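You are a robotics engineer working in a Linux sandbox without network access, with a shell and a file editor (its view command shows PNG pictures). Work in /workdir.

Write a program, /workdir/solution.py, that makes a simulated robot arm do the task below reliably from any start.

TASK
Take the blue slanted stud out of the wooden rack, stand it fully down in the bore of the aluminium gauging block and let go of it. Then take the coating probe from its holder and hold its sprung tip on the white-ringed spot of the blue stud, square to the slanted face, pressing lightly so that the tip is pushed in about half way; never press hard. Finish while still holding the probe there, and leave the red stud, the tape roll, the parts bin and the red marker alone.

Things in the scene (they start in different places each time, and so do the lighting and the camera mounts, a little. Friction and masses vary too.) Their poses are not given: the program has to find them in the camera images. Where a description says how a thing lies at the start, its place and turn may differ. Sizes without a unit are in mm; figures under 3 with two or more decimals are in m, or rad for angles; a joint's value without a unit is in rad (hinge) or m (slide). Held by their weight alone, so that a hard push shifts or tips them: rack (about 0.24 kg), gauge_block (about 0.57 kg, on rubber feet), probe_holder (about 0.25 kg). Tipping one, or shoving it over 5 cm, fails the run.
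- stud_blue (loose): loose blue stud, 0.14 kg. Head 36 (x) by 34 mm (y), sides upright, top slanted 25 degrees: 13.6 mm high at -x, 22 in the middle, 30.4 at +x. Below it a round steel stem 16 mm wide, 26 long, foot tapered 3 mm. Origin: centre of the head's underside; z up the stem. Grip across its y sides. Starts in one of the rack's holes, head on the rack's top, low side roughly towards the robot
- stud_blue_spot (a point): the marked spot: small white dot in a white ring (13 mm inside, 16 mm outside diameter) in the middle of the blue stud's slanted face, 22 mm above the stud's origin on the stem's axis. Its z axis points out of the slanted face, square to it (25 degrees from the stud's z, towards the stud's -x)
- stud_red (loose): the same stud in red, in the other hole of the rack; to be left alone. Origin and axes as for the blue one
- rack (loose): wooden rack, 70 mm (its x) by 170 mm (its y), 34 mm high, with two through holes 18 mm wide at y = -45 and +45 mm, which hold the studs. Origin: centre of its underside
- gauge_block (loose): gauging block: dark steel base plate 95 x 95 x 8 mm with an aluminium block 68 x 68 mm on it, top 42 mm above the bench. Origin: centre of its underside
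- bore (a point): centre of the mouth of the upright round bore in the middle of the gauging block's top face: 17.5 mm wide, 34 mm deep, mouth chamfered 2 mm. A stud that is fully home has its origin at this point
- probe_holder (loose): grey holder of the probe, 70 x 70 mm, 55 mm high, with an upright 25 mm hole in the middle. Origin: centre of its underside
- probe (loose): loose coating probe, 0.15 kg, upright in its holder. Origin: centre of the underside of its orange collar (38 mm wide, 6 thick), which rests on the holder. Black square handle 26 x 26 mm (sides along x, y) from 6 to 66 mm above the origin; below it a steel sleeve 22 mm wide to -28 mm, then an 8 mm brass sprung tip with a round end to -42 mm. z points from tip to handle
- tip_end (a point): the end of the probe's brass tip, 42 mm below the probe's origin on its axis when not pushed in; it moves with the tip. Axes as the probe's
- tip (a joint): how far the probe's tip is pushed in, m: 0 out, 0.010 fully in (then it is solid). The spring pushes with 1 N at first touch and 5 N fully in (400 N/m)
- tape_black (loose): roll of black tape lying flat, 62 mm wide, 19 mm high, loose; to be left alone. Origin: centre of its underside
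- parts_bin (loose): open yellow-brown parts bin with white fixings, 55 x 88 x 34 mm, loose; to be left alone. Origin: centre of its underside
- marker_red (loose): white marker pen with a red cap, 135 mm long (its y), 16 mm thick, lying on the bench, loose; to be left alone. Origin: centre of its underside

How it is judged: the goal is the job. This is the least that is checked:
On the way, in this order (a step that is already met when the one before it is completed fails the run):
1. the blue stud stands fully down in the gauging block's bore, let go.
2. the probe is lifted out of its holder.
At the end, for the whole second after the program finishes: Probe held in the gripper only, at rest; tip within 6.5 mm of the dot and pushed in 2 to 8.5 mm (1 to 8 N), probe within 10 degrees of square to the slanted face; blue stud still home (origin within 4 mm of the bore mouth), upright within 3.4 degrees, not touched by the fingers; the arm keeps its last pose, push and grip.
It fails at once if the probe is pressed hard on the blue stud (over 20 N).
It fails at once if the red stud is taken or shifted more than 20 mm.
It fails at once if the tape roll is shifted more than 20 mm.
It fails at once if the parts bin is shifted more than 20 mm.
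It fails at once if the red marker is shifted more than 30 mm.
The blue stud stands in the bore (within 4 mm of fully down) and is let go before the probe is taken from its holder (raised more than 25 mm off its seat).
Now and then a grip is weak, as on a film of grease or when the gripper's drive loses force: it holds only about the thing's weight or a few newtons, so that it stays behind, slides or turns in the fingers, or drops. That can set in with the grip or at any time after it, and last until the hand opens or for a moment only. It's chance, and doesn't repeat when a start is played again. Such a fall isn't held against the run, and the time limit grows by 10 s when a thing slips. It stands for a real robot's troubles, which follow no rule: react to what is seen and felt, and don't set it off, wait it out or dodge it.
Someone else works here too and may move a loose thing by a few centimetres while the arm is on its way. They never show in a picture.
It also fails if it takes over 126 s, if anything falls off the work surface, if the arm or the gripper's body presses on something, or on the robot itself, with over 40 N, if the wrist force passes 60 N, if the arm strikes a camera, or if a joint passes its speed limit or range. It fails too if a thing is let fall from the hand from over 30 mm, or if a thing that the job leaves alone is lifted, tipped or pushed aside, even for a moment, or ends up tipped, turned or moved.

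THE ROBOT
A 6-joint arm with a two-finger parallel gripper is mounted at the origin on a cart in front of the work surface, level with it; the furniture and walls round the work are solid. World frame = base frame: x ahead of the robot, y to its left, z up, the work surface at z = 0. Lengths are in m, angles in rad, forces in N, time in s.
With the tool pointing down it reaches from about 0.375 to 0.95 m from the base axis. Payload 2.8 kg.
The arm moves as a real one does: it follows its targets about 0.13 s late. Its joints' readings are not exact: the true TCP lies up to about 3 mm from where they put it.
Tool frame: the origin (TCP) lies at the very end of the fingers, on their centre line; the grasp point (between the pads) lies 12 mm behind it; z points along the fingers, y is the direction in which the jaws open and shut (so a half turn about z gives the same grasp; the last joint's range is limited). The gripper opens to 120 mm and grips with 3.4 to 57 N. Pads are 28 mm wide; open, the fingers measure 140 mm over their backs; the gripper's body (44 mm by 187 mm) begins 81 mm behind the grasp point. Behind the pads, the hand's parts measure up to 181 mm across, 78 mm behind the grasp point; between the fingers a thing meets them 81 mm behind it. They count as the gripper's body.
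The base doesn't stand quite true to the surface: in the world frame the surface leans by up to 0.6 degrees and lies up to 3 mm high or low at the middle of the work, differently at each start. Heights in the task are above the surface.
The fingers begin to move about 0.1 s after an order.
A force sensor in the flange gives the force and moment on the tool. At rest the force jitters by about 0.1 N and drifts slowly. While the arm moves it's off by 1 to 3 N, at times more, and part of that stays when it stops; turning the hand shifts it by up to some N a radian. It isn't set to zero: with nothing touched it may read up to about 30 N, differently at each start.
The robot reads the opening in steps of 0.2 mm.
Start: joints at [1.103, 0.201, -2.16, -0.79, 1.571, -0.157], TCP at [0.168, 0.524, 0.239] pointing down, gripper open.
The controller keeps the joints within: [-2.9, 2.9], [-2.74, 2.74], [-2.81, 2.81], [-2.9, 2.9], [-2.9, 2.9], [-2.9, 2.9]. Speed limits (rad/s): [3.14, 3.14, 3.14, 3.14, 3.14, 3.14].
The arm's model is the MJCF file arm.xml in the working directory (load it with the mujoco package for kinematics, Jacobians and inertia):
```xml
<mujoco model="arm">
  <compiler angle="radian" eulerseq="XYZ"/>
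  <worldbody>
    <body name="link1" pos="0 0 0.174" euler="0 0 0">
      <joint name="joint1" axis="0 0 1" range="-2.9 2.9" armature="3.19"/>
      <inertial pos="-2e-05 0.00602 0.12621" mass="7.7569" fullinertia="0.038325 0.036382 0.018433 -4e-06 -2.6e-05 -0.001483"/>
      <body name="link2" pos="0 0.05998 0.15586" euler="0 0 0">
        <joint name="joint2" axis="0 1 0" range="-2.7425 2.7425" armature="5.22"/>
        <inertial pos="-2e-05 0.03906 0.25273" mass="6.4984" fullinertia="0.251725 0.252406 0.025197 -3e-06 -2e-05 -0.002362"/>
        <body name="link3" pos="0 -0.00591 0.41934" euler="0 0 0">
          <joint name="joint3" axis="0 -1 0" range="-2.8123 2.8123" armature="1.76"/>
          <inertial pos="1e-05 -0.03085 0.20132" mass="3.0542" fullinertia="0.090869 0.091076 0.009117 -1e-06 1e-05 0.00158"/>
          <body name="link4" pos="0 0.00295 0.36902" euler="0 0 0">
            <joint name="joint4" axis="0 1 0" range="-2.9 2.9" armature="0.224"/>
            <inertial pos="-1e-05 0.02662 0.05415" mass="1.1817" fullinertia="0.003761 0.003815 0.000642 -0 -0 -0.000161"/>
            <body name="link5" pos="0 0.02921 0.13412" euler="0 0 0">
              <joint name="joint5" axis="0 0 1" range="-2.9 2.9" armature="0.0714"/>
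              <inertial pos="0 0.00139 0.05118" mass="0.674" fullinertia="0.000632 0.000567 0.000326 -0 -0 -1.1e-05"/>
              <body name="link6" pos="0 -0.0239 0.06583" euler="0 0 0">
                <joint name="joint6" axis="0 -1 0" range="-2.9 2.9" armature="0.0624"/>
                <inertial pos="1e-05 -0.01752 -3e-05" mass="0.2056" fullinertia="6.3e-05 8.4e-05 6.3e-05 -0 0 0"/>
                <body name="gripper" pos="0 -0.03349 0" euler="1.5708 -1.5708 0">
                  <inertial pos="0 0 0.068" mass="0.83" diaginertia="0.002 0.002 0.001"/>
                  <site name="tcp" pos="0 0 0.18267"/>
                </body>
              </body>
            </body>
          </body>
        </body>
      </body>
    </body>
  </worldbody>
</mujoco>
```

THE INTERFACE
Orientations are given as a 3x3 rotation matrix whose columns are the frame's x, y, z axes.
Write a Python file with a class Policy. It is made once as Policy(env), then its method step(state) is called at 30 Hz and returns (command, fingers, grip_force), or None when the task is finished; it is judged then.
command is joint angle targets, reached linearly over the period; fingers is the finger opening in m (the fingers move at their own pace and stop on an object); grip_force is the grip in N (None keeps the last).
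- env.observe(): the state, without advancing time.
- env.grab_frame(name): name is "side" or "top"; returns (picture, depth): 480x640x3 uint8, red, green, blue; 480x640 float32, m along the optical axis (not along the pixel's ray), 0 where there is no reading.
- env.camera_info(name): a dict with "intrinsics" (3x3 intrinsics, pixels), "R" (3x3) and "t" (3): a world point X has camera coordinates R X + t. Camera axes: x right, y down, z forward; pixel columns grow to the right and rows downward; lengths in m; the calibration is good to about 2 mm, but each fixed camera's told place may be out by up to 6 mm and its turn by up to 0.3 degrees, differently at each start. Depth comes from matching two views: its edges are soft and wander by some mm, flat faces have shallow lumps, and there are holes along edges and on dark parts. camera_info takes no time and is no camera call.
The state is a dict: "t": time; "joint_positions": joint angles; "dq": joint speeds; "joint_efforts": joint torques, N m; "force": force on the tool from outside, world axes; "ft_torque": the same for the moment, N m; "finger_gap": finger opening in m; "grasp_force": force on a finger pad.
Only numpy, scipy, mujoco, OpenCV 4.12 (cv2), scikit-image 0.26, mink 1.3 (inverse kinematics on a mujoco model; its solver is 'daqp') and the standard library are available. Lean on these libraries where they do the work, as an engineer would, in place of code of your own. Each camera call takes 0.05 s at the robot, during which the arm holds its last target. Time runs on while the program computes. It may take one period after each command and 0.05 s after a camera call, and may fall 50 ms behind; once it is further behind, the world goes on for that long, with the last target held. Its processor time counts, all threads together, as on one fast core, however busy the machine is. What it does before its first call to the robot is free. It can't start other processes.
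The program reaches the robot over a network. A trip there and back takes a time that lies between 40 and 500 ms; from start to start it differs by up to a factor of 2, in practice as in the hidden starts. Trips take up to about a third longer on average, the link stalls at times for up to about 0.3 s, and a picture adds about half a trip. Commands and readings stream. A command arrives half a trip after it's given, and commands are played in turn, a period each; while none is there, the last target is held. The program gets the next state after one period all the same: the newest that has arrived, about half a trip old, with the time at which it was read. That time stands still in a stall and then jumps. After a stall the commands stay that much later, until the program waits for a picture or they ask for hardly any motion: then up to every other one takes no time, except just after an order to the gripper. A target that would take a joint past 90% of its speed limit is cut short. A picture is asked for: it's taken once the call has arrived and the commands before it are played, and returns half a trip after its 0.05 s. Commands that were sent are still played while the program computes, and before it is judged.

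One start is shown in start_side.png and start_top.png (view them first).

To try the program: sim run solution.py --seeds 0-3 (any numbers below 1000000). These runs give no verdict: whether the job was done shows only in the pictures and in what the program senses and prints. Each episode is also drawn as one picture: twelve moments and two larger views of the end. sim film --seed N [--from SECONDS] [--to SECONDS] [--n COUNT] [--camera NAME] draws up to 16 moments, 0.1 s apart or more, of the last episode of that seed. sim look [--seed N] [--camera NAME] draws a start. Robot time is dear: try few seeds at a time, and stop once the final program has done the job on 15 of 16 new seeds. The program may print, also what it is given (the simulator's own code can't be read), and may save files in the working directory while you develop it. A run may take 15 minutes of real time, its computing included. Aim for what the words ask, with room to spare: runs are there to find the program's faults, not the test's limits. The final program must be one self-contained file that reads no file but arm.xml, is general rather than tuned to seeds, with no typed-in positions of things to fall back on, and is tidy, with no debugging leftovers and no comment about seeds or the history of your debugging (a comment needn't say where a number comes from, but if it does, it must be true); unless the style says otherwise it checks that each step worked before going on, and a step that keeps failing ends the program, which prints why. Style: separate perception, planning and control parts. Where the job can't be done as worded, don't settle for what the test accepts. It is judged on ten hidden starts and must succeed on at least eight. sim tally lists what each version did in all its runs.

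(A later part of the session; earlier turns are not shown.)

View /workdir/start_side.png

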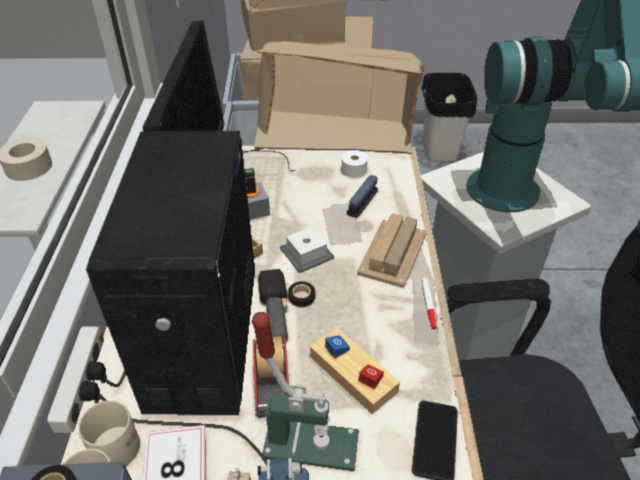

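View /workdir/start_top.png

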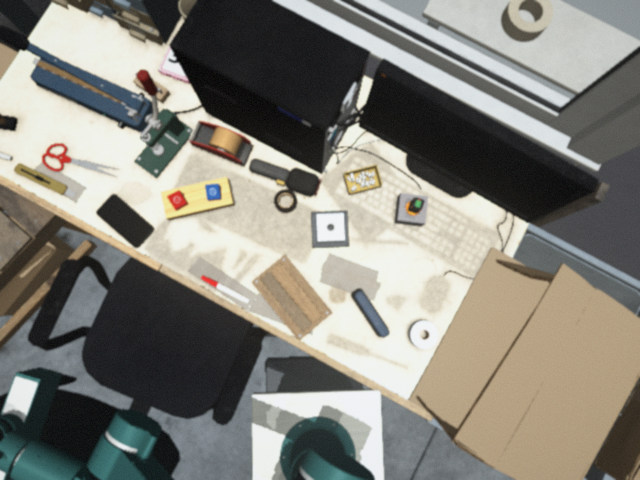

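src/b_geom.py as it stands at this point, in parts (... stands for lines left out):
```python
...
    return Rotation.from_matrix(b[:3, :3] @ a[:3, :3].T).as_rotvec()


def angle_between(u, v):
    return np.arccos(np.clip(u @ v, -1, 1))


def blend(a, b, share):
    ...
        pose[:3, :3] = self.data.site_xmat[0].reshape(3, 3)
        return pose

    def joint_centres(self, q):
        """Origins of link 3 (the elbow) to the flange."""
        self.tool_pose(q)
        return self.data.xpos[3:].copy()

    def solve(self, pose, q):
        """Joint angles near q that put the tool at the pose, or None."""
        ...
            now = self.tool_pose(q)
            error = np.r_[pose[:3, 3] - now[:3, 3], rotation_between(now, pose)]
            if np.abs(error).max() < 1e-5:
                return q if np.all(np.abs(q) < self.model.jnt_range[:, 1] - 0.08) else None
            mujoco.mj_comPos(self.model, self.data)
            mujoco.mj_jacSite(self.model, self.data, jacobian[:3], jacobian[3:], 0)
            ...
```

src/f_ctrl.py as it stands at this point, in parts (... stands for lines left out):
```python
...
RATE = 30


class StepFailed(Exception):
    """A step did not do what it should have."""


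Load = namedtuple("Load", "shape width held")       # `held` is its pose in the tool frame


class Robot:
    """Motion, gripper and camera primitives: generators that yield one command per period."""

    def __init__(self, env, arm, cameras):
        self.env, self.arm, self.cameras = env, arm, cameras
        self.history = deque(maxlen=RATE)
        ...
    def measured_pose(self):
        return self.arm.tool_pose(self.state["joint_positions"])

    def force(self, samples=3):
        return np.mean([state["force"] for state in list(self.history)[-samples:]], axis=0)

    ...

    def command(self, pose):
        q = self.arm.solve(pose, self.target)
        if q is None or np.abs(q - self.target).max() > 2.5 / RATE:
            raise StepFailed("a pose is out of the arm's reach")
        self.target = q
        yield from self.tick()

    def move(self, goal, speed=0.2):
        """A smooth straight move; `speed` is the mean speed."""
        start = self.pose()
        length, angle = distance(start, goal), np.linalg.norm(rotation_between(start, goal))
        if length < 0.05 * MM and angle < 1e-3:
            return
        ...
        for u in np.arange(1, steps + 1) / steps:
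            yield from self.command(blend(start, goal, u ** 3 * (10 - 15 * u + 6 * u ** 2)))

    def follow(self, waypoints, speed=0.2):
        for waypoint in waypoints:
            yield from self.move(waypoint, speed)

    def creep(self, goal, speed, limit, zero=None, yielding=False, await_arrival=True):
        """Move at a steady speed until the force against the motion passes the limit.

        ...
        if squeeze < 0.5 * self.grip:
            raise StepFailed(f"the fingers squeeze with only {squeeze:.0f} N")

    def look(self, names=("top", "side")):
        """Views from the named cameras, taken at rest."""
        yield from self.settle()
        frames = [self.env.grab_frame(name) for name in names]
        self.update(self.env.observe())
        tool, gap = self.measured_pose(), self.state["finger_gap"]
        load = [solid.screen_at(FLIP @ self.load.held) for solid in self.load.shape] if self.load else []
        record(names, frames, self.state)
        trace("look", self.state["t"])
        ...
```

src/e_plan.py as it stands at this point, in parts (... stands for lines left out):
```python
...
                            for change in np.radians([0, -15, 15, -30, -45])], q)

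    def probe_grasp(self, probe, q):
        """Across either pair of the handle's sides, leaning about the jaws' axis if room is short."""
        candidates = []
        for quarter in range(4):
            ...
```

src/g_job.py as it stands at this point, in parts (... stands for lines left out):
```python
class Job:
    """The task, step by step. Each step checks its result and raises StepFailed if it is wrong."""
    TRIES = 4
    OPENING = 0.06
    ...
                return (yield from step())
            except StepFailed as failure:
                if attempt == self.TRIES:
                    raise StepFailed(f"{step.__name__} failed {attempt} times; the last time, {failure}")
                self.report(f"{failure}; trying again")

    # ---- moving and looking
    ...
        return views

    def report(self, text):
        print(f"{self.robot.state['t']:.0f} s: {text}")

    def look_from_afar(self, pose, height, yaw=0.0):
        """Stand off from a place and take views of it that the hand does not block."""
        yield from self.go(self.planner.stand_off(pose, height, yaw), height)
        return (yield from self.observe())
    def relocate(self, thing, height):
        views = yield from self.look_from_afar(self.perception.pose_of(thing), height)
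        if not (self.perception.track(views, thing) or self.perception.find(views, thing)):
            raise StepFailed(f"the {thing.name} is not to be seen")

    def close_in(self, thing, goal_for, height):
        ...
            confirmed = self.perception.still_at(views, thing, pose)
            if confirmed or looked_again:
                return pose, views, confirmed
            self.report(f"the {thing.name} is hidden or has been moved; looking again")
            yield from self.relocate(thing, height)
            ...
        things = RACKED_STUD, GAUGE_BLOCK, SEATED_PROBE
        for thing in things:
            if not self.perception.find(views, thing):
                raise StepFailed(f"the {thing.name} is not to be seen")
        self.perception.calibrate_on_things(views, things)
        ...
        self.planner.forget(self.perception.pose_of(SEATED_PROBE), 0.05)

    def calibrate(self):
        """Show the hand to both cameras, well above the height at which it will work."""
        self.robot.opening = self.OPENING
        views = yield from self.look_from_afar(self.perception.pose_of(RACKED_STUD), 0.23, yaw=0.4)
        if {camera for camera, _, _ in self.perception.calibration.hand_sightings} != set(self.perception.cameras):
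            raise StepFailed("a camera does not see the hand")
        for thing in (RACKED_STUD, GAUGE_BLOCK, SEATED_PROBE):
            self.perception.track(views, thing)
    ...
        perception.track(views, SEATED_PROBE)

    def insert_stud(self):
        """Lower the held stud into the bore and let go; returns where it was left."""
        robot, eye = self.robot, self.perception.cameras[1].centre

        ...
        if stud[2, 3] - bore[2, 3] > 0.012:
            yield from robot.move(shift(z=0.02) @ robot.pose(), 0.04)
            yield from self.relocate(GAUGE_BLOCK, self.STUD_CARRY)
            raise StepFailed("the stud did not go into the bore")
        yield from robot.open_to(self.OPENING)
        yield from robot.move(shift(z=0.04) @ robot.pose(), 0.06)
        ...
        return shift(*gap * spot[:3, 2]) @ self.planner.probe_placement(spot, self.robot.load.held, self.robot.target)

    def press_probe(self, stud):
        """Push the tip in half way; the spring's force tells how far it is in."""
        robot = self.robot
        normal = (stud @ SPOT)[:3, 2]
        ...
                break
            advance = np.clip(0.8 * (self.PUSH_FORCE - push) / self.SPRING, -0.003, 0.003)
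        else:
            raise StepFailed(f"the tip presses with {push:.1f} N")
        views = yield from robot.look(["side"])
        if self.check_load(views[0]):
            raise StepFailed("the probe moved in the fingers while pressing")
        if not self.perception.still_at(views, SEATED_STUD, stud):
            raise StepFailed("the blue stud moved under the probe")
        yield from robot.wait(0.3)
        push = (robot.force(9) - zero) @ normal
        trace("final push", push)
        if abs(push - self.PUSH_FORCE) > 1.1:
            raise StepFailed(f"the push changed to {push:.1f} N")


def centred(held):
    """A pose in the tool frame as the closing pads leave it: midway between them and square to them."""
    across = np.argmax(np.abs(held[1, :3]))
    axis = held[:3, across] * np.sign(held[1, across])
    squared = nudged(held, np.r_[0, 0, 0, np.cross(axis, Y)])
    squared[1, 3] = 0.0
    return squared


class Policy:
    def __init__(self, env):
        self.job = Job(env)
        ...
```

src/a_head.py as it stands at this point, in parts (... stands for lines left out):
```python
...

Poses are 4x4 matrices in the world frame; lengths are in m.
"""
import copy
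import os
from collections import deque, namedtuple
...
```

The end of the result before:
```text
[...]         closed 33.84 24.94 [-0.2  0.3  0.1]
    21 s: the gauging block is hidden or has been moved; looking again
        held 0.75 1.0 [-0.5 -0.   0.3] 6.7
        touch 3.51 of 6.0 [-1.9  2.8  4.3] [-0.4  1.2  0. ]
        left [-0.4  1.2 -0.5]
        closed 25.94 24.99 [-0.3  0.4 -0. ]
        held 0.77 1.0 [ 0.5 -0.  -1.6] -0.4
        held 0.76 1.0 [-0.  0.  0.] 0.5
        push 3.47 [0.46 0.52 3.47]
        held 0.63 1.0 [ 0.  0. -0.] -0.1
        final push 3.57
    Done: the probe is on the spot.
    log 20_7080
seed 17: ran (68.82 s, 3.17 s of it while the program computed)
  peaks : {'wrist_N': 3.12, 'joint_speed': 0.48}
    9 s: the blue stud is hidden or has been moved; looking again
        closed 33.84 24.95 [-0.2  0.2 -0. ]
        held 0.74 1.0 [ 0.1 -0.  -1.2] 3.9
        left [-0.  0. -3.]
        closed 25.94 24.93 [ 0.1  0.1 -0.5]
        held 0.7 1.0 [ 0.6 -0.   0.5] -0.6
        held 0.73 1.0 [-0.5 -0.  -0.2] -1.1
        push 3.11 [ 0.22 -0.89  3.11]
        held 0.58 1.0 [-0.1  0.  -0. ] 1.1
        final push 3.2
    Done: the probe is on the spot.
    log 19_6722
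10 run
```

```bash
cd /workdir; grep -A200 '^seed 8' out/8-17.txt | grep -B22 -m1 'no clear'; grep -A200 '^seed 12' out/8-17.txt | grep -B28 -m1 'not to be'|grep -v ' hand ';  grep -A200 '^seed 17' out/8-17.txt | grep -B6 -m1 'hidden'; python - <<'E'
from sh import *
T=[]
for k,i in (('11_5209',-1),('15_3966',-1),('16_2909',-1),('19_6722',2)):
    L,P,views=load(k)
    for v in views(i):
        uv=v.camera.project(v.hand[:3,3]);s=3;M=np.array([[s,0,230-s*uv[0]],[0,s,230-s*uv[1]]])
        T.append(cv2.warpAffine(v.picture,M,(460,460),flags=cv2.INTER_CUBIC))
while len(T)%4:T.append(T[0]*0)
cv2.imwrite('pics/Z.png',np.vstack([np.hstack(T[i:i+4]) for i in range(0,len(T),4)])[...,::-1])
E
```

View /workdir/pics/Z.png

```text
        route 30.0 1
        look 39.41
        hand 0.85 0.99 [ 0.1 -0.1  0. ]
        hand 0.7 1.0 [-0.1  0.1 -0.1]
        fit blue stud 2 [491.5 -49.2  41.8] yaw 16.1 like 0.83 seen 1.00
        fit probe 2 [ 487.7 -309.4   55.9] yaw -3.0 like 0.86 seen 1.00
        fit probe 2 [ 487.6 -309.5   55.9] yaw -3.0 like 0.86 seen 1.00
        choose 30.0 0.02 15
        route 30.0 1
        look 43.17
        hand 0.83 0.91 [-0.3  0.2 -0. ]
        hand 0.75 1.0 [-0.3 -0.1  0.3]
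        fit probe 2 [ 487.8 -309.7   55.8] yaw -3.5 like 0.87 seen 1.00
        fit probe 2 [ 487.  -310.7   55.8] yaw -2.4 like 0.82 seen 0.82
        rivals 0.41 0.83
        choose 30.0 0.02 15
        closed 25.94 25.0 [-0.2  0.1  0.2]
        look 50.52
        sag [0.68 0.68 0.65 0.61 0.57 0.52 0.48 0.42 0.39]
        fit blue stud 2 [491.4 -49.1  41.8] yaw 16.7 like 0.83 seen 1.00
        choose 30.0 0.38 22
        route -1000.0 4
    52 s: no clear way to the next pose; trying again
        route 30.0 1
        look 13.27
        fit blue stud 2 [597.8 224.7  33.6] yaw -31.3 like 0.89 seen 1.00
        fit blue stud 2 [597.8 224.7  33.6] yaw -31.3 like 0.89 seen 1.00
        choose 30.0 0.55 2
        route 30.0 1
        look 16.77
        fit blue stud 2 [597.6 224.8  33.7] yaw -31.3 like 0.89 seen 1.00
        fit blue stud 2 [597.  223.4  33.7] yaw -31.9 like 0.89 seen 0.22
        choose 30.0 0.55 1
        closed 33.84 25.0 [-0.3  0.1  0.3]
        look 24.28
        sag [0.   0.63 0.59 0.54 0.48 0.45 0.39 0.34 0.28]
        fit gauging block 2 [ 650.3 -124.2   42.7] yaw 78.9 like 0.85 seen 1.00
        choose 30.0 0.0 5
        route 20.51 1
        look 30.03
        fit gauging block 2 [ 651.  -124.6   42.9] yaw 79.0 like 0.85 seen 1.00
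        fit gauging block 2 [ 650.4 -126.8   42.9] yaw 79.4 like 0.73 seen 0.46
        rivals 0.18 0.65
        held 0.8 0.23 [ 1.4  0.  -3.5] -1.6
        held again 0.8 0.23 [ 1.4  0.  -3.5] -1.6
        route 30.0 1
        look 9.31
        hand 0.75 0.8 [ 0.8 -0.3  0.1]
        hand 0.89 1.0 [ 0.4 -0.6  0.3]
        fit blue stud 2 [599.8 301.7  35.1] yaw -42.0 like 0.86 seen 1.00
        fit blue stud 2 [599.8 301.7  35.1] yaw -42.0 like 0.00 seen 0.00
    9 s: the blue stud is hidden or has been moved; looking again
```

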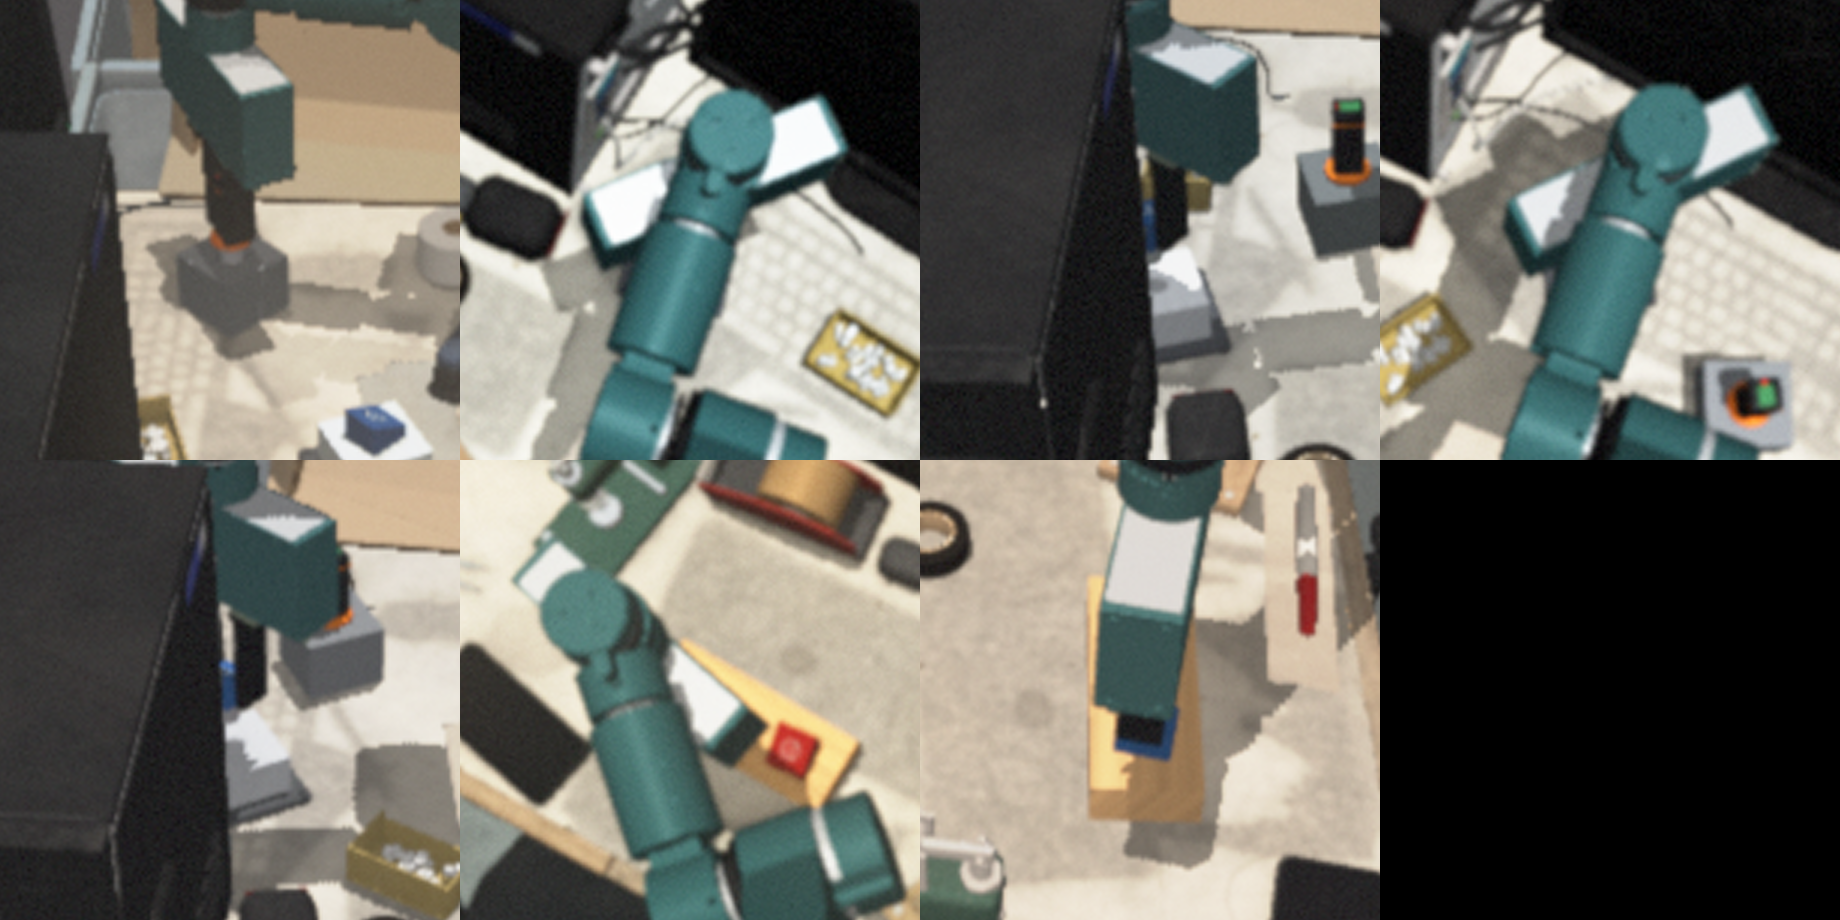

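```bash
cd /workdir; python - <<'E'
s=open('src/b_geom.py').read()
s=s.replace('''    def joint_centres(self, q):
        """Origins of link 3 (the elbow) to the flange."""
        self.tool_pose(q)
        return self.data.xpos[3:].copy()
''','''    def spheres(self, q):
        """Centres and radii of spheres that cover the arm from the elbow to the flange."""
        self.tool_pose(q)
        elbow, wrist, roll, head, flange = self.data.xpos[3:]
        aside = 0.04 * self.data.xaxis[2]       # the forearm runs beside its joints
        links = (elbow + aside, wrist + aside, 0.055), (wrist, roll, 0.055), (roll, head, 0.04), (head, flange, 0.04)
        return (np.vstack([np.linspace(a, b, 6) for a, b, _ in links]),
                np.repeat([radius for _, _, radius in links], 6))

    def spare_travel(self, q):
        return (self.model.jnt_range[:, 1] - np.abs(q)).min()
''').replace("return q if np.all(np.abs(q) < self.model.jnt_range[:, 1] - 0.08) else None","return q if self.spare_travel(q) > 0.05 else None")
s=s.replace('''def angle_between(u, v):
    return np.arccos(np.clip(u @ v, -1, 1))
''','''def angle_between(a, b):
    return np.linalg.norm(rotation_between(a, b))


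def unit(vector):
    return vector / np.linalg.norm(vector)
''')
open('src/b_geom.py','w').write(s)

s=open('src/d_world.py').read()
s=s.replace('''SEATED_PROBE = Thing''','''SEATED_PROBE = Thing''')
s=s.replace('''

class Perception:''','''
# A thing that is carried: the widths across its x and y sides, where to grasp it on its axis
# after a fall, and the ways in which it can come to lie.
Part = namedtuple("Part", "name shape widths grasp_point looks_like rests")


def rests(tilts):
    return [turn(Y * np.radians(tilt)) @ turn(Z * side * np.pi / 2) for tilt in tilts for side in range(4)]


STUD_PART = Part("blue stud", STUD, (36 * MM, 34 * MM), 10 * MM, is_blue, rests([90, 69]) + [np.eye(4), FLIP @ inverse(SPOT)])
PROBE_PART = Part("probe", PROBE, (26 * MM, 26 * MM), 32 * MM, is_orange, rests([96]) + rests([72])[:1])


class Perception:''')
a=s.index('    def still_at');b=s.index('    def sag_in_hand')
s=s[:a]+'''    def still_at(self, views, thing, pose):
        """Whether views with the hand close by show the thing at that pose; None if it is hidden."""
        fit = self.fit_standing(views, thing, pose)
        rival = max(search(view, thing.subject, [pose], Z, 0.05)[0].score for view in views)
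        trace("rival", rival)
        if fit.in_sight < 0.3 and rival < self.LIKE_ENOUGH:
            return None
        return bool(distance(fit.pose, pose) < 3 * MM and fit.likeness > max(0.35, rival - 0.1))

    def find_fallen(self, views, part):
        """Pose of a part that may lie any way up, or None."""
        subject, found = Subject(part.shape), []
        for position in self.blobs(views[0], part.looks_like):
            found += search(views[0], subject, [upright(position - 0.012 * Z, yaw) @ rest for rest in part.rests[:1]
                                                for yaw in np.radians(np.arange(0, 360, 30))], Z, 0.025)
        if not found:
            return None
        position = max(found, key=score_of).pose[:3, 3]
        lowest = self.calibration.surface_height(position) + 0.018
        poses = [upright([*position[:2], max(position[2], lowest)], yaw) @ rest @ shift(*-rest[:3, :3].T @ rest[:3, 3])
                 for rest in part.rests for yaw in np.radians(np.arange(0, 360, 20))]
        per_view = [search(view, subject, poses, Z, 0.025) for view in views]
        ranked = sorted(zip(*per_view), key=lambda matches: -sum(map(score_of, matches)))
        twists = [slide(axis) for axis in (X, Y, Z)] + [spin(axis, 0.025) for axis in (X, Y, Z)]
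        fits = [refine(views, subject, self.triangulate(*matches), twists) for matches in ranked[:5]]
        for fit in fits:
            trace("fallen", fit, fit.pose[:3, 2].round(2))
        best = max(fits, key=lambda fit: fit.likeness)
        return best.pose if best.likeness > self.LIKE_ENOUGH else None

    def triangulate(self, from_top, from_side):
        """The top view's match, moved along its ray to where the side view's match says it is."""
        if from_side.score < self.LIKE_ENOUGH:
            return from_top.pose
        top, side = (camera.centre for camera in self.cameras)
        rays = np.c_[from_top.pose[:3, 3] - top, side - from_side.pose[:3, 3]]
        along = np.linalg.lstsq(rays, side - top, rcond=None)[0][0]
        return shift(*(along - 1) * rays[:, 0]) @ from_top.pose

'''+s[b:]
s=s.replace("FLIP @ inverse(SPOT)]","FLIP @ turn(Y * SLANT)]").replace(" @ rest @ shift(*-rest[:3, :3].T @ rest[:3, 3])"," @ rest")
s=s.replace("def obstacles(self, views, arm_points):","def obstacles(self, views, q):").replace('''        return cloud[cKDTree(arm_points).query(cloud)[0] > 0.16]''','''        arm = np.vstack([self.arm.spheres(q)[0], apply(views[0].hand, np.mgrid[0:1, -1:2, 1:4].reshape(3, -1).T * 0.05)])
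        return cloud[cKDTree(arm).query(cloud)[0] > 0.085]''')
s=s.replace("distance(a, b) > 3.5 * MM or np.linalg.norm(rotation_between(a, b)) > np.radians(7)","distance(a, b) > 3.5 * MM or angle_between(a, b) > np.radians(7)")
open('src/d_world.py','w').write(s)

s=open('src/f_ctrl.py').read()
s=s.replace('''Load = namedtuple("Load", "shape width held")''','''Load = namedtuple("Load", "part width held")''').replace("self.load.shape","self.load.part.shape")
s=s.replace('''        if q is None or np.abs(q - self.target).max() > 2.5 / RATE:
            raise StepFailed("a pose is out of the arm's reach")
        self.target = q
        yield from self.tick()
''','''        if q is None or np.abs(q - self.target).max() > 0.3:
            raise StepFailed("a pose is out of the arm's reach")
        periods = int(np.abs(q - self.target).max() * RATE / self.JOINT_SPEED) + 1
        for self.target in np.linspace(self.target, q, periods + 1)[1:]:
            yield from self.tick()
''').replace('''yield one command per period."""
''','''yield one command per period."""
    JOINT_SPEED = 1.6
''').replace("np.linalg.norm(rotation_between(start, goal))","angle_between(start, goal)")
s=s.replace('''    def force(self''','''    def tool_for(self, pose):
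        """The tool pose that puts the load (without one, the tool itself) at the pose."""
        return pose @ inverse(self.load.held) if self.load else pose

    def force(self''')
s=s.replace('''class StepFailed(Exception):
    """A step did not do what it should have."""


''','')
open('src/f_ctrl.py','w').write(s)
s=open('src/a_head.py').read()
s+='''
class StepFailed(Exception):
    """A step could not be planned, or did not do what it should have."""


'''
open('src/a_head.py','w').write(s)
E
cat > src/e_plan.py <<'E'
# ======================================================================================
# Planning
# ======================================================================================

STUD_GRASP = shift(z=3.5 * MM) @ FLIP       # tool pose in the stud's frame
PROBE_GRASP_HEIGHT = 8.5 * MM               # fingertips just above the collar
OPENING = 0.06                              # of the empty hand

Box = namedtuple("Box", "centre half")      # in the tool frame
BODY_BOX = Box(np.array([0, 0, -0.137]), np.array([0.022, 0.094, 0.047]))
LOAD_BOX = Box(np.array([0, 0, -0.025]), np.array([0.02, 0.042, 0.065]))    # the fingers and what they carry
FINGER_BOXES = [Box(np.array([0, side * (OPENING / 2 + 0.005), -0.045]), np.array([0.014, 0.005, 0.045]))
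                for side in (-1, 1)]
CORNERS = np.array(list(itertools.product((-1, 1), repeat=3)))


class Planner:
    """Chooses poses and routes that the arm can reach and that keep clear of the obstacles.

    Among candidates, a cost of 1 weighs as much as 10 mm of clearance.
    """
    AMPLE, LEAST = 0.03, 0.005      # more clearance earns nothing; less is refused

    def __init__(self, arm, cameras):
        self.arm = arm
        self.top, self.side = cameras
        self.set_obstacles(np.full((1, 3), 10.0))

    def set_obstacles(self, points):
        self.points, self.tree = points, cKDTree(points)

    def forget(self, places, radius):
        """Drop the points of a thing that the hand is to take."""
        self.set_obstacles(self.points[cKDTree(places).query(self.points)[0] > radius])

    def in_sight(self, point):
        """Whether no obstacle stands between the side camera and the space round the point."""
        towards = unit(self.side.centre - point)
        return self.tree.query(point + np.outer(np.arange(0.1, 0.7, 0.015), towards))[0].min() > 0.025

    def hides(self, tool, q, point):
        """Whether the arm with the tool at that pose comes between the top camera and the point."""
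        centres, radii = self.arm.spheres(q)
        centres = np.vstack([centres, apply(tool, [[0, y, z] for y in np.linspace(-0.08, 0.08, 5) for z in (-0.11, -0.17)])])
        radii = np.r_[radii - 0.01, [0.025] * 10]
        return (np.linalg.norm(np.cross(centres - point, unit(self.top.centre - point)), axis=1) - radii).min() < 0.03

    def box_clearance(self, tool, box):
        nearby = self.tree.query_ball_point(apply(tool, box.centre), np.linalg.norm(box.half) + self.AMPLE)
        outside = np.abs(apply(inverse(tool), self.points[nearby]) - box.centre) - box.half
        gaps = np.linalg.norm(np.maximum(outside, 0), axis=1) + np.minimum(outside.max(1), 0)
        return gaps.min(initial=self.AMPLE)

    def clearance(self, tool, q, boxes=()):
        """Room round the arm, the hand's body and the boxes with the tool at that pose, and the joint
        angles there. Nearness to the end of a joint's range counts as lack of room."""
        solved = self.arm.solve(tool, q)
        if solved is None:
            return -1.0, q
        centres, radii = self.arm.spheres(solved)
        to_obstacles = self.tree.query(centres, distance_upper_bound=0.1)[0]
        return min(*(self.box_clearance(tool, box) for box in (BODY_BOX, *boxes)),
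                   apply(tool, BODY_BOX.centre + CORNERS * BODY_BOX.half)[:, 2].min() - 0.01,
                   (np.minimum(to_obstacles, centres[:, 2] - 0.01) - radii).min(),
                   0.2 * (self.arm.spare_travel(solved) - 0.06),
                   0.1 * (abs(np.sin(solved[4])) - 0.3)), solved

    def rate(self, tools, q, boxes=()):
        """The cost of the least clearance at any of the tool poses, and of turning the hand to them."""
        cost = 0.3 * angle_between(self.arm.tool_pose(q), tools[0])
        room = min(self.clearance(tool, q, boxes)[0] for tool in tools)
        return cost + (self.AMPLE - room) / 0.01 if room > self.LEAST else np.inf

    @staticmethod
    def cheapest(candidates, purpose):
        cost, choice = min(candidates, key=lambda candidate: candidate[0], default=(np.inf, None))
        trace("choose", purpose, cost, sum(c < 99 for c, _ in candidates))
        if cost == np.inf:
            raise StepFailed(f"there is no room for the hand to {purpose}")
        return choice

    def route(self, q, goal, height):
        """Waypoints to the goal: up to the height, across (higher or by a detour if need be) and down."""
        start, options = self.arm.tool_pose(q), []
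        for extra, detour in ((0, 0), (0.04, 0), (0, 0.06), (0.04, 0.06), (0, -0.06), (0.08, 0), (0.08, 0.12)):
            first, last = (shift(z=max(0.0, height + extra - pose[2, 3])) @ pose for pose in (start, goal))
            middle = blend(first, last, 0.5)
            middle[:2, 3] *= 1 - detour / np.linalg.norm(middle[:2, 3])
            room, along = self.AMPLE, q
            for (a, b), share in itertools.product(((first, middle), (middle, last)), np.linspace(1 / 6, 1, 6)):
                here, along = self.clearance(blend(a, b, share), along, [LOAD_BOX])
                room = min(room, here)
            options.append((room - 0.02 * (extra + abs(detour)), [first] + [middle] * (detour != 0) + [last, goal]))
            if room > 0.015:
                break
        room, waypoints = max(options, key=lambda option: option[0])
        trace("route", room * 1e3, len(options))
        if room < 0:
            raise StepFailed("there is no clear way to the next pose")
        return waypoints

    def squint(self, tool):
        """Cost of the side camera looking along the jaws' axis, where a finger hides the load."""
        towards = unit((self.side.centre - tool[:3, 3]) * [1, 1, 0])
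        return 5 * max(0.0, abs(towards @ tool[:3, 1]) - 0.7)

    def stand_off(self, place, height, q):
        """A tool pose near the place that leaves it open to the top camera, in sight of the side camera."""
        candidates = []
        for (back, aside), yaw in itertools.product(((0.1, 0), (0.14, 0), (0.18, 0), (0.06, 0.12), (0.06, -0.12),
                                                     (0, 0.17), (0, -0.17), (-0.06, 0.18)), (0.3, 0.9)):
            tool = upright([place[0] - back, place[1] + aside, height], yaw) @ FLIP
            cost = self.rate([tool], q, [LOAD_BOX])
            if cost < np.inf:
                cost += 10 * self.hides(tool, self.arm.solve(tool, q), place) + 4 * (not self.in_sight(tool[:3, 3]))
            candidates.append((cost + self.squint(tool) + 5 * distance(tool, self.arm.tool_pose(q)), tool))
        return self.cheapest(candidates, "stand back")

    def stud_grasp(self, stud, q):
        tools = [stud @ turn(Z * half_turn) @ STUD_GRASP for half_turn in (0, np.pi)]
        return self.cheapest([(self.rate([tool], q) + abs(yaw_of(tool)), tool) for tool in tools], "grasp the stud")

    def probe_grasp(self, probe, q):
        """Across either pair of the handle's sides, leaning about the jaws' axis if room is short."""
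        candidates = []
        for quarter, lean in itertools.product(range(4), np.radians([0, -12, 12, -24, 24])):
            fingertips = shift(-0.012 * np.sin(lean), 0, PROBE_GRASP_HEIGHT + 0.014 * abs(np.sin(lean)))
            tool = probe @ turn(Z * quarter * np.pi / 2) @ fingertips @ turn(Y * lean) @ FLIP
            candidates.append((self.rate([tool, shift(z=0.08) @ tool], q) + 0.3 * abs(yaw_of(tool)) + 5 * abs(lean), tool))
        return self.cheapest(candidates, "grasp the probe")

    def fallen_grasp(self, part, pose, q):
        """(tool pose, width) across the two sides of a fallen part that stand most upright. The hand
        leans part of the way to the part's axis, and will lean the rest when the part is stood up."""
        across = int(abs(pose[2, 1]) < abs(pose[2, 0]) + 0.1)
        candidates = []
        for half_turn, lean in itertools.product((0, np.pi), np.radians(np.arange(-65, 66, 5))):
            sides = turn(Z * (half_turn + (1 - across) * np.pi / 2))
            tool = pose @ shift(z=part.grasp_point) @ sides @ turn(Y * lean) @ FLIP @ shift(z=0.004)
            tilt = np.arccos(-tool[2, 2])
            if tilt < np.radians(58):
                cost = self.rate([tool, shift(z=0.05) @ tool], q, FINGER_BOXES) + 2 * lean ** 2 + 1.5 * tilt ** 2
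                candidates.append((cost, (tool, part.widths[across])))
        return self.cheapest(candidates, f"take up the {part.name} as it lies")

    def probe_poses(self, stud, held, q, rolls):
        """(cost, probe pose) with the probe square on the spot and just touching it. A finger under the
        leaning probe is preferred: then its weight does not twist it in the grip."""
        spot, candidates = stud @ SPOT, []
        for roll in rolls:
            probe = spot @ turn(Z * roll) @ shift(z=TIP_LENGTH)
            tool = probe @ inverse(held)
            cost = self.rate([tool, shift(*0.06 * spot[:3, 2]) @ tool], q)
            candidates.append((cost + 1.5 * abs(tool[:3, 1] @ spot[:3, 1]) + 0.3 * abs(yaw_of(tool)) - tool[2, 2] ** 2, probe))
        return candidates

    def probe_placement(self, stud, held, q):
        return self.cheapest(self.probe_poses(stud, held, q, np.radians(np.arange(0, 360, 15))), "hold the probe on the spot")

    def stud_placement(self, bore, held, q):
        """Pose of the stud in the bore, turned so that the probe can follow and the side camera can watch."""
        candidates, probe_held = [], inverse(shift(z=PROBE_GRASP_HEIGHT) @ FLIP)
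        for yaw in np.radians(np.arange(0, 360, 20)):
            stud = upright(bore[:3, 3], yaw)
            tool = stud @ inverse(held)
            cost = self.rate([tool, shift(z=0.05) @ tool], q) + self.squint(tool)
            if cost < np.inf:
                level = self.arm.solve(upright(bore[:3, 3] + 0.1 * Z, 0) @ FLIP, q)
                follow = self.probe_poses(stud, probe_held, q if level is None else level, np.arange(4) * np.pi / 2)
                faces_camera = (stud @ SPOT)[:3, 2] @ unit(self.side.centre - bore[:3, 3])
                cost += min(entry[0] for entry in follow) + 4 * max(0.0, faces_camera - 0.55)
            candidates.append((cost, stud))
        return self.cheapest(candidates, "stand the stud in the bore")


E
sed -i 's/^import copy/import copy\nimport itertools/' src/a_head.py
cat > src/g_job.py <<'E'
class Job:
    """The task, step by step. Each step checks its result and raises StepFailed if it is wrong."""
    TRIES = 4
    STUD_CARRY, PROBE_CARRY = 0.13, 0.17    # tool heights that clear the things even with a load that has slid
    PUSH_FORCE, SPRING = 3.0, 400.0         # at half the tip's travel

    def __init__(self, env):
        self.arm = Arm()
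        self.perception = Perception([env.camera_info(name) for name in CAMERAS], self.arm)
        self.planner = Planner(self.arm, self.perception.cameras)
        self.robot = Robot(env, self.arm, dict(zip(CAMERAS, self.perception.cameras)))

    def run(self):
        for step in (self.survey, self.calibrate, self.seat_stud, self.probe_stud):
            yield from self.keep_trying(step)
        self.report("done; the probe is on the spot")

    def keep_trying(self, step):
        for attempt in range(1, self.TRIES + 1):
            try:
                return (yield from step(again=attempt > 1))
            except StepFailed as failure:
                if attempt == self.TRIES:
                    raise StepFailed(f"{step.__name__} failed {attempt} times; the last time, {failure}")
                self.report(f"{failure}; trying again")
                yield from self.robot.wait(0.2)

    def report(self, text):
        print(f"{self.robot.state['t']:.0f} s: {text}")

    # ---- moving and looking

    def go(self, goal, height):
        for waypoint in self.planner.route(self.robot.target, goal, height):
            yield from self.robot.move(waypoint)

    def observe(self):
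        views = yield from self.robot.look(CAMERAS)
        self.perception.calibrate_on_hand(views, self.robot.state["joint_positions"])
        return views

    def look_from_afar(self, pose, height):
        """Stand off from a place and take views of it that the hand does not block."""
        yield from self.go(self.planner.stand_off(pose[:3, 3], height, self.robot.target), height)
        return (yield from self.observe())

    def relocate(self, thing, height):
        """Find a standing thing anew, and check the load on the way; returns how far the thing had moved."""
        before = self.perception.pose_of(thing)
        views = yield from self.look_from_afar(before, height)
        if not (self.perception.track(views, thing) or self.perception.find(views, thing)):
            raise StepFailed(f"the {thing.name} is not to be seen")
        self.check_load(views[1])
        return distance(before, self.perception.pose_of(thing))

    def check_load(self, view):
        """Bring the load's pose in the hand up to date. True if it has slipped, None if it does not show."""
        load = self.robot.load
        if not load:
            return False
        held = self.perception.in_hand(view, load.part.shape, load.held)
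        if held is None:
            return None
        slipped = has_slipped(load.held, held)
        if slipped:
            self.report(f"the {load.part.name} has slipped in the fingers")
        if slipped or load.part is PROBE_PART:      # the fingers hide too much of the stud to go by less
            self.robot.load = load._replace(held=held)
        return slipped

    def close_in(self, thing, plan, offset, height):
        """Bring the load or the empty tool to plan(the thing's pose), short of it by the offset (in the
        thing's frame). Follows the thing if someone has moved it, and the load if it has slipped.

        Returns the thing's pose, the planned pose and whether the last views confirmed the thing.
        """
        looked = steady = False
        if not self.planner.in_sight(self.perception.pose_of(thing)[:3, 3] + 0.02 * Z):
            yield from self.relocate(thing, height)
            looked = True
        for _ in range(self.TRIES):
            pose = self.perception.pose_of(thing)
            relative = inverse(pose) @ plan(pose)
            yield from self.go(self.robot.tool_for(pose @ shift(*offset) @ relative), height)
            views = yield from self.observe()
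            pose = self.perception.pose_of(thing)
            confirmed, slipped = self.perception.still_at(views, thing, pose), self.check_load(views[1])
            moved = confirmed is False and not steady
            if moved or (None in (confirmed, slipped) and not looked):
                self.report(f"the {thing.name} " + ("seems to have moved" if moved else "is hidden") + "; looking again")
                steady, looked = (yield from self.relocate(thing, height)) < 3 * MM, True
            elif not slipped:
                return pose, pose @ relative, confirmed
        raise StepFailed(f"the {thing.name} or the load does not stay in one place")

    def survey(self, again):
        views = yield from self.robot.look(CAMERAS)
        things = RACKED_STUD, GAUGE_BLOCK, SEATED_PROBE
        for thing in things:
            if not self.perception.find(views, thing):
                raise StepFailed(f"the {thing.name} is not to be seen")
        self.perception.calibrate_on_things(views, things)
        self.planner.set_obstacles(self.perception.obstacles(views, self.robot.target))

    def calibrate(self, again):
        """Show the hand to both cameras, well above the height at which it will work."""
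        self.robot.opening = OPENING
        views = yield from self.look_from_afar(self.perception.pose_of(RACKED_STUD), 0.18 if again else 0.23)
        if {camera for camera, _, _ in self.perception.calibration.hand_sightings} != set(self.perception.cameras):
            raise StepFailed("a camera does not see the hand")
        for thing in (RACKED_STUD, GAUGE_BLOCK, SEATED_PROBE):
            self.perception.track(views, thing)

    # ---- picking up

    def grasp(self, part, pose, tool, width, stages):
        """Go straight down to the tool pose, in stages of (height left, speed), and close on the part."""
        robot = self.robot
        zero = robot.force(8)
        for above, speed in stages:
            if (yield from robot.creep(shift(z=above) @ tool, speed, 6, zero, await_arrival=above == 0)):
                raise StepFailed(f"the fingers met something on their way down to the {part.name}")
        yield from robot.settle()
        yield from robot.close_on(width)
        robot.load = Load(part, width, centred(inverse(robot.measured_pose()) @ pose))

    def pull_out(self, thing, part, plan, top, height):
        """Take a part whose top is `top` above its origin out of its hole, and lift the tool to the height."""
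        robot = self.robot
        robot.opening = OPENING
        pose, tool, confirmed = yield from self.close_in(thing, lambda at: plan(at, robot.target), 0.08 * Z, height)
        level = top - (tool[2, 3] - pose[2, 3])        # height left when the fingers could land on the part
        yield from robot.move(shift(z=level + 0.006) @ tool, 0.06)
        try:
            yield from self.grasp(part, pose, tool, part.widths[1],
                                  ((level - 0.004, 0.025 if confirmed else 0.006), (0.006, 0.04), (0, 0.012)))
            yield from robot.move(shift(z=0.016) @ tool, 0.025)
            view, = yield from robot.look(["side"])
            sag = self.perception.sag_in_hand(view, part.shape, robot.load.held)
            if sag or robot.state["grasp_force"] < 0.5 * robot.grip:
                yield from robot.creep(shift(z=sag + 0.003) @ tool, 0.012, 4)
                raise StepFailed(f"the grip on the {part.name} is weak")
        except StepFailed:
            yield from robot.open_to(OPENING)
            yield from robot.move(shift(z=level + 0.015) @ tool, 0.06)
            raise
        self.planner.forget([pose[:3, 3] + top * Z, pose[:3, 3] + top / 2 * Z], 0.03)
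        yield from robot.move(shift(z=height - tool[2, 3]) @ tool, 0.06)

    def look_for_lost(self, part, things, height):
        """After a failed try, see where a part is. Returns the one of the standing things that it is
        (None if it has fallen over) and the last views."""
        robot, perception = self.robot, self.perception
        lost_at = shift(*robot.pose()[:2, 3], 0.02)
        yield from robot.move(shift(z=max(0.0, height - robot.pose()[2, 3])) @ robot.pose())
        robot.opening = OPENING
        for place in [lost_at] + [perception.last_seen[thing.name][0] for thing in things]:
            views = yield from self.look_from_afar(place, height)
            for thing in things:
                if perception.track(views, thing) and perception.stands_well(views, thing):
                    return thing, None
            pose = perception.find_fallen(views, part)
            if pose is not None:
                self.planner.set_obstacles(perception.obstacles(views, robot.target))
                return None, pose
        raise StepFailed(f"the {part.name} is not to be seen")

    def pick_up_fallen(self, part, pose, height):
        robot = self.robot
        self.report(f"the {part.name} has fallen; picking it up")
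        self.planner.forget(apply(pose, np.outer(np.linspace(*part.length, 8), Z)), 0.032)
        tool, width = self.planner.fallen_grasp(part, pose, robot.target)
        yield from self.go(shift(z=0.045) @ tool, height)
        yield from robot.settle()
        try:
            yield from self.grasp(part, pose, tool, width, ((0.008, 0.02), (0, 0.008)))
        except StepFailed:
            yield from robot.open_to(OPENING)
            raise
        yield from robot.move(shift(z=0.09) @ tool, 0.06)

    # ---- the stud

    def seat_stud(self, again):
        robot, perception = self.robot, self.perception
        if not robot.load:
            standing, fallen = RACKED_STUD, None
            if again:
                perception.expect(SEATED_STUD, perception.pose_of(GAUGE_BLOCK))
                standing, fallen = yield from self.look_for_lost(STUD_PART, (RACKED_STUD, SEATED_STUD), self.STUD_CARRY)
            if standing is SEATED_STUD:
                return
            if standing:
                yield from self.pull_out(RACKED_STUD, STUD_PART, self.planner.stud_grasp, 0.031, self.STUD_CARRY)
            else:
                yield from self.pick_up_fallen(STUD_PART, fallen, self.STUD_CARRY)
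        stud = yield from self.insert_stud()
        perception.expect(SEATED_STUD, stud)
        views = yield from self.look_from_afar(stud, self.PROBE_CARRY)
        if not (perception.track(views, SEATED_STUD) and perception.stands_well(views, SEATED_STUD)):
            raise StepFailed("the blue stud does not stand in the bore")
        perception.track(views, SEATED_PROBE)

    def insert_stud(self):
        """Lower the held stud into the bore and let go; returns where it was left."""
        robot = self.robot
        _, home, _ = yield from self.close_in(
            GAUGE_BLOCK, lambda bore: self.planner.stud_placement(bore, robot.load.held, robot.target),
            (STEM_LENGTH + 0.026) * Z, self.STUD_CARRY)
        yield from robot.move(robot.tool_for(shift(z=STEM_LENGTH + 0.003) @ home), 0.03)
        yield from robot.settle()
        zero = robot.force(6)
        for depth, speed, limit in ((0.010, 0.005, 10), (0.016, 0.012, 10), (0.006, 0.002, 4)):
            if (yield from robot.creep(shift(z=-depth) @ robot.pose(), speed, limit, zero, yielding=True)):
                break
        stud = robot.pose() @ robot.load.held
        trace("left", ((stud - home)[:3, 3] * 1e3).round(1))
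        if stud[2, 3] - home[2, 3] > 0.012:
            yield from robot.move(shift(z=0.025) @ robot.pose(), 0.04)
            yield from self.relocate(GAUGE_BLOCK, self.STUD_CARRY)
            raise StepFailed("the stud did not go into the bore")
        yield from robot.open_to(OPENING)
        yield from robot.move(shift(z=0.04) @ robot.pose(), 0.06)
        return stud

    # ---- the probe

    def probe_stud(self, again):
        robot = self.robot
        if not robot.load:
            standing, fallen = SEATED_PROBE, None
            if again:
                standing, fallen = yield from self.look_for_lost(PROBE_PART, (SEATED_PROBE,), self.PROBE_CARRY)
            if standing:
                yield from self.pull_out(SEATED_PROBE, PROBE_PART, self.planner.probe_grasp, HANDLE_TOP, self.PROBE_CARRY)
            else:
                yield from self.pick_up_fallen(PROBE_PART, fallen, self.PROBE_CARRY)
        stud, touching, _ = yield from self.close_in(
            SEATED_STUD, lambda at: self.planner.probe_placement(at, robot.load.held, robot.target),
            0.05 * SPOT[:3, 2], self.PROBE_CARRY)
        try:
            yield from self.press_probe(stud, touching)
        except StepFailed:
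            yield from robot.move(shift(*0.03 * touching[:3, 2]) @ robot.pose(), 0.04)
            raise

    def press_probe(self, stud, touching):
        """Push the tip in half way; the spring's force tells how far it is in."""
        robot, normal = self.robot, touching[:3, 2]
        yield from robot.move(robot.tool_for(touching @ shift(z=0.016)), 0.05)
        self.check_load(*(yield from robot.look(["side"])))
        yield from robot.move(robot.tool_for(touching @ shift(z=0.005)), 0.03)
        yield from robot.settle()
        yield from robot.wait(0.5)
        zero, advance = robot.force(12), 0.009
        for _ in range(5):
            yield from robot.creep(shift(*-advance * normal) @ robot.pose(), 0.003, 5.5, zero)
            yield from robot.wait(0.7)
            push = (robot.force(12) - zero) @ normal
            trace("push", push, ((robot.force(12) - zero) @ touching[:3, :3]).round(2))
            if abs(push - self.PUSH_FORCE) < 0.5:
                break
            advance = np.clip(0.8 * (self.PUSH_FORCE - push) / self.SPRING, -0.003, 0.003)
        else:
            raise StepFailed(f"the tip presses with {push:.1f} N")

        views = yield from robot.look(["side"])
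        if self.check_load(views[0]):
            raise StepFailed("the probe moved while pressing")
        if self.planner.in_sight(stud[:3, 3]) and self.perception.still_at(views, SEATED_STUD, stud) is False:
            raise StepFailed("the blue stud moved under the probe")
        miss = distance(robot.measured_pose() @ robot.load.held, touching @ shift(z=-0.005))
        yield from robot.wait(0.3)
        push = (robot.force(9) - zero) @ normal
        trace("final push", push, "miss", miss * 1e3)
        if miss > 4.5 * MM or abs(push - self.PUSH_FORCE) > 1.0:
            raise StepFailed(f"the probe is {miss / MM:.0f} mm from its place and presses with {push:.1f} N")


class Policy:
    def __init__(self, env):
        self.job = Job(env)
        self.commands = self.job.run()

    def step(self, state):
        self.job.robot.update(state)
        try:
            return next(self.commands, None)
        except StepFailed as failure:
            self.job.report(f"giving up: {failure}")
            return None
E
python - <<'E'
s=open('/workdir/src/f_ctrl.py').read()
s=s.replace("RATE = 30\n","RATE = 30\nCAMERAS = \"top\", \"side\"\n").replace('names=("top", "side")','names')
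s=s.replace('''    def follow(self, waypoints, speed=0.2):
        for waypoint in waypoints:
            yield from self.move(waypoint, speed)

''','')
s=s.replace('''class Robot:''','''def centred(held):
    """A pose in the tool frame as the closing pads leave it: midway between them and square to them."""
    across = np.argmax(np.abs(held[1, :3]))
    axis = held[:3, across] * np.sign(held[1, across])
    squared = nudged(held, np.r_[0, 0, 0, np.cross(axis, Y)])
    squared[1, 3] = 0.0
    return squared


class Robot:''')
open('/workdir/src/f_ctrl.py','w').write(s)
s=open('/workdir/src/d_world.py').read()
s=s.replace('RACKED_STUD = Thing("blue stud"','RACKED_STUD = Thing("blue stud in the rack"').replace('SEATED_STUD = Thing("blue stud"','SEATED_STUD = Thing("blue stud in the bore"')
s=s.replace('"name shape widths grasp_point','"name shape widths length grasp_point').replace("(36 * MM, 34 * MM), 10","(36 * MM, 34 * MM), (-0.02, 0.02), 10").replace("(26 * MM, 26 * MM), 32","(26 * MM, 26 * MM), (-0.035, 0.06), 32")
s=s.replace("the widths across its x and y sides, where","the widths across its x and y sides, its span along z, where")
s=s.replace('''    def track(self, views, thing, near=None):
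        """Look for a standing thing within some centimetres of where it was; True if it is found."""
        near = self.last_seen[thing.name][0] if near is None else near
        poses = [self.standing_at(thing, near[:3, 3], yaw_of(near) + np.radians(change))
                 for change in (0, -12, 12, -24, 24, -36, 36)]
''','''    def expect(self, thing, pose):
        """Note where a thing that has not been seen yet should be."""
        self.last_seen[thing.name] = pose, None

    def track(self, views, thing):
        """Look for a standing thing within some centimetres of where it was; True if it is found."""
        near, seen_in = self.last_seen[thing.name]
        changes = np.arange(-36, 37, 12) if seen_in else np.arange(0, 360, 15)
        poses = [self.standing_at(thing, near[:3, 3], yaw_of(near) + change) for change in np.radians(changes)]
''').replace('''        found = [match for view in views for match in search(view, thing.subject, poses, Z, 0.06)]
        return self.accept(views, thing, self.fit_standing(views, thing, max(found, key=score_of).pose))
''','''        per_view = [search(view, thing.subject, poses, Z, 0.06) for view in views]
        best = max(zip(*per_view), key=lambda matches: sum(map(score_of, matches)))
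        return self.accept(views, thing, self.fit_standing(views, thing, max(best, key=score_of).pose))

    def stands_well(self, views, thing):
        """Whether a thing just tracked in these views is upright and fully down on its seat."""
        pose = self.pose_of(thing)
        twists = [slide(X), slide(Y), slide(Z), spin(X, 0.02), spin(Y, 0.02), spin(Z, 0.02)]
        seeing = [view for view in views if Window(view, thing.subject, pose, 7).rate(pose)[1] > 0.7]
        fit = refine(seeing, thing.subject, pose, twists if len(seeing) == 2 else twists[:2])
        trace("stands", len(seeing), fit, ((fit.pose - pose)[:3, 3] * 1e3).round(1), np.degrees(angle_between(fit.pose, pose)))
        return fit.likeness > 0.72 and distance(fit.pose, pose) < 4 * MM and fit.pose[2, 2] > np.cos(np.radians(10))
''')
open('/workdir/src/d_world.py','w').write(s)
E
sh build.sh; sed -i "s/-e rivals/-e rival/" r.sh; for s in 8 12 14 17; do sh r.sh $s > out/o$s & done; wait; cat out/o8 out/o12 out/o14 out/o17
```

```text
seed 8: ran (68.81 s, 3.91 s of it while the program computed)
  peaks : {'wrist_N': 17.72, 'joint_speed': 0.47}; upsets: ['gauge_block was moved 16 mm at 18.3 s']
        closed 33.84 25.0 [-0.2  0.3 -0.1]
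        held 0.64 1.0 [-0.1 -0.  -1.1] 5.3
    21 s: the gauging block seems to have moved; looking again
        held 0.65 1.0 [-2.5 -0.   0.6] 4.6
        held 0.63 1.0 [-0.6  0.  -0.7] 6.5
        touch 3.74 of 6.0 [-3.   1.   4.8] [-0.  0.  0.]
        left [ 0.  -0.  -0.7]
        stands 2 [491.6 -47.7  41.3] yaw 79.3 like 0.80 seen 1.00 [ 0.2  0.  -0.5] 1.36
        closed 26.13 25.0 [-0.1  0.1 -0.5]
        held 0.85 1.0 [-0.3  0.   0.5] 0.2
        held 0.82 1.0 [ 0.   0.  -0.3] 0.1
        push 3.26 [0.76 0.42 3.26]
        held 0.71 1.0 [-0.   0.  -0.6] -0.7
        final push 3.25 miss 1.67
    67 s: done; the probe is on the spot
    log 22_6718
1 run
seed 12: ran (74.09 s, 4.06 s of it while the program computed)
  peaks : {'wrist_N': 13.92, 'joint_speed': 0.42}
        closed 33.84 25.0 [0.1 0.2 0.4]
        held 0.82 1.0 [-0.3  0.  -0.3] 2.6
        held 0.85 0.53 [-2.2  0.   0.1] -0.4
        touch 2.13 of 6.0 [-3.1  2.2  4.1] [-0.1  0.1  0. ]
        left [-0.1  0.1  0.9]
        stands 1 [ 651.8 -123.9   42.7] yaw 79.8 like 0.84 seen 1.00 [0.2 0.9 0. ] 0.0
        closed 26.13 24.8 [ 0.  -0.1  0.3]
        held 0.64 1.0 [ 2.6  0.  -3.4] 0.0
    56 s: the probe has slipped in the fingers
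        held 0.5 0.59 [-6.2  0.   3.5] -1.9
        held 0.67 0.26 [ 0.9 -0.   3.7] -5.8
        push 3.84 [-0.03  0.4   3.84]
        push 3.19 [ 0.72 -0.29  3.19]
        held 0.39 0.31 [-0.  -0.   6.7] -17.6
        final push 2.88 miss 2.29
    72 s: done; the probe is on the spot
    log 23_7242
1 run
seed 14: ran (87.6 s, 5.13 s of it while the program computed)
  peaks : {'wrist_N': 7.53, 'joint_speed': 0.34}
        closed 34.03 5.21 [-0.1 -0.4 -0.2]
    14 s: the fingers squeeze with only 5 N; trying again
        stands 2 [605.8 310.3  30.2] yaw 48.1 like 0.90 seen 1.00 [0.9 0.2 0.2] 2.92
        closed 33.84 24.98 [-0.5  0.4  0.4]
        held 0.83 1.0 [ 0.2  0.  -1.6] 7.1
    32 s: the blue stud has slipped in the fingers
        held 0.76 0.57 [-4.7  0.   4.1] -4.8
    35 s: the blue stud has slipped in the fingers
    35 s: the gauging block seems to have moved; looking again
        held 0.84 1.0 [ 5.  -0.  -4.2] 5.0
    38 s: the blue stud has slipped in the fingers
        held 0.79 0.64 [-3.5  0.   3.2] -2.4
    42 s: the blue stud has slipped in the fingers
        held 0.84 0.56 [-2.  -0.   1.6] -0.8
        touch 0.0 of 6.0 [-3.8 -4.6  5.1] [0. 0. 0.]
        left [-0.6 -0.6  3. ]
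        stands 1 [ 633.3 -167.1   41.4] yaw 77.5 like 0.88 seen 1.00 [-0.1 -0.   0. ] 0.0
        closed 25.94 25.0 [ 0.3  0.2 -0. ]
        held 0.76 1.0 [ 0.4 -0.  -1.8] -0.4
        held 0.76 0.4 [-0.1 -0.   1.8] 0.4
        held 0.85 0.46 [-0.   0.   1.3] 0.2
        push 4.06 [-0.19  0.46  4.06]
        push 3.14 [-0.73 -0.13  3.14]
        held 0.72 0.65 [-1.1 -0.  -0.2] 4.5
        final push 3.11 miss 3.31
    86 s: done; the probe is on the spot
    log 24_8610
1 run
seed 17: ran (64.01 s, 3.3 s of it while the program computed)
  peaks : {'wrist_N': 10.96, 'joint_speed': 0.48}
        closed 33.84 24.96 [-0.1 -0.4 -0.1]
        held 0.78 1.0 [-0.2 -0.  -2.3] 4.3
        touch 4.54 of 6.0 [-3.   0.7  4.7] [-0.  0.  0.]
        left [ 0.5  1.1 -1.5]
        stands 2 [ 593.  -142.2   42.4] yaw 79.4 like 0.85 seen 1.00 [0.1 0.7 0.4] 2.36
        closed 25.94 25.0 [ 0.3 -0.3 -0.2]
        held 0.63 1.0 [ 3.3 -0.   0.6] -0.4
        held 0.66 1.0 [ 0.   0.  -0.1] -0.1
        push 2.7 [0.23 0.49 2.7 ]
        held 0.55 1.0 [ 1.  -0.  -2.1] -1.4
        final push 2.67 miss 3.33
    62 s: done; the probe is on the spot
    log 21_6244
1 run
```

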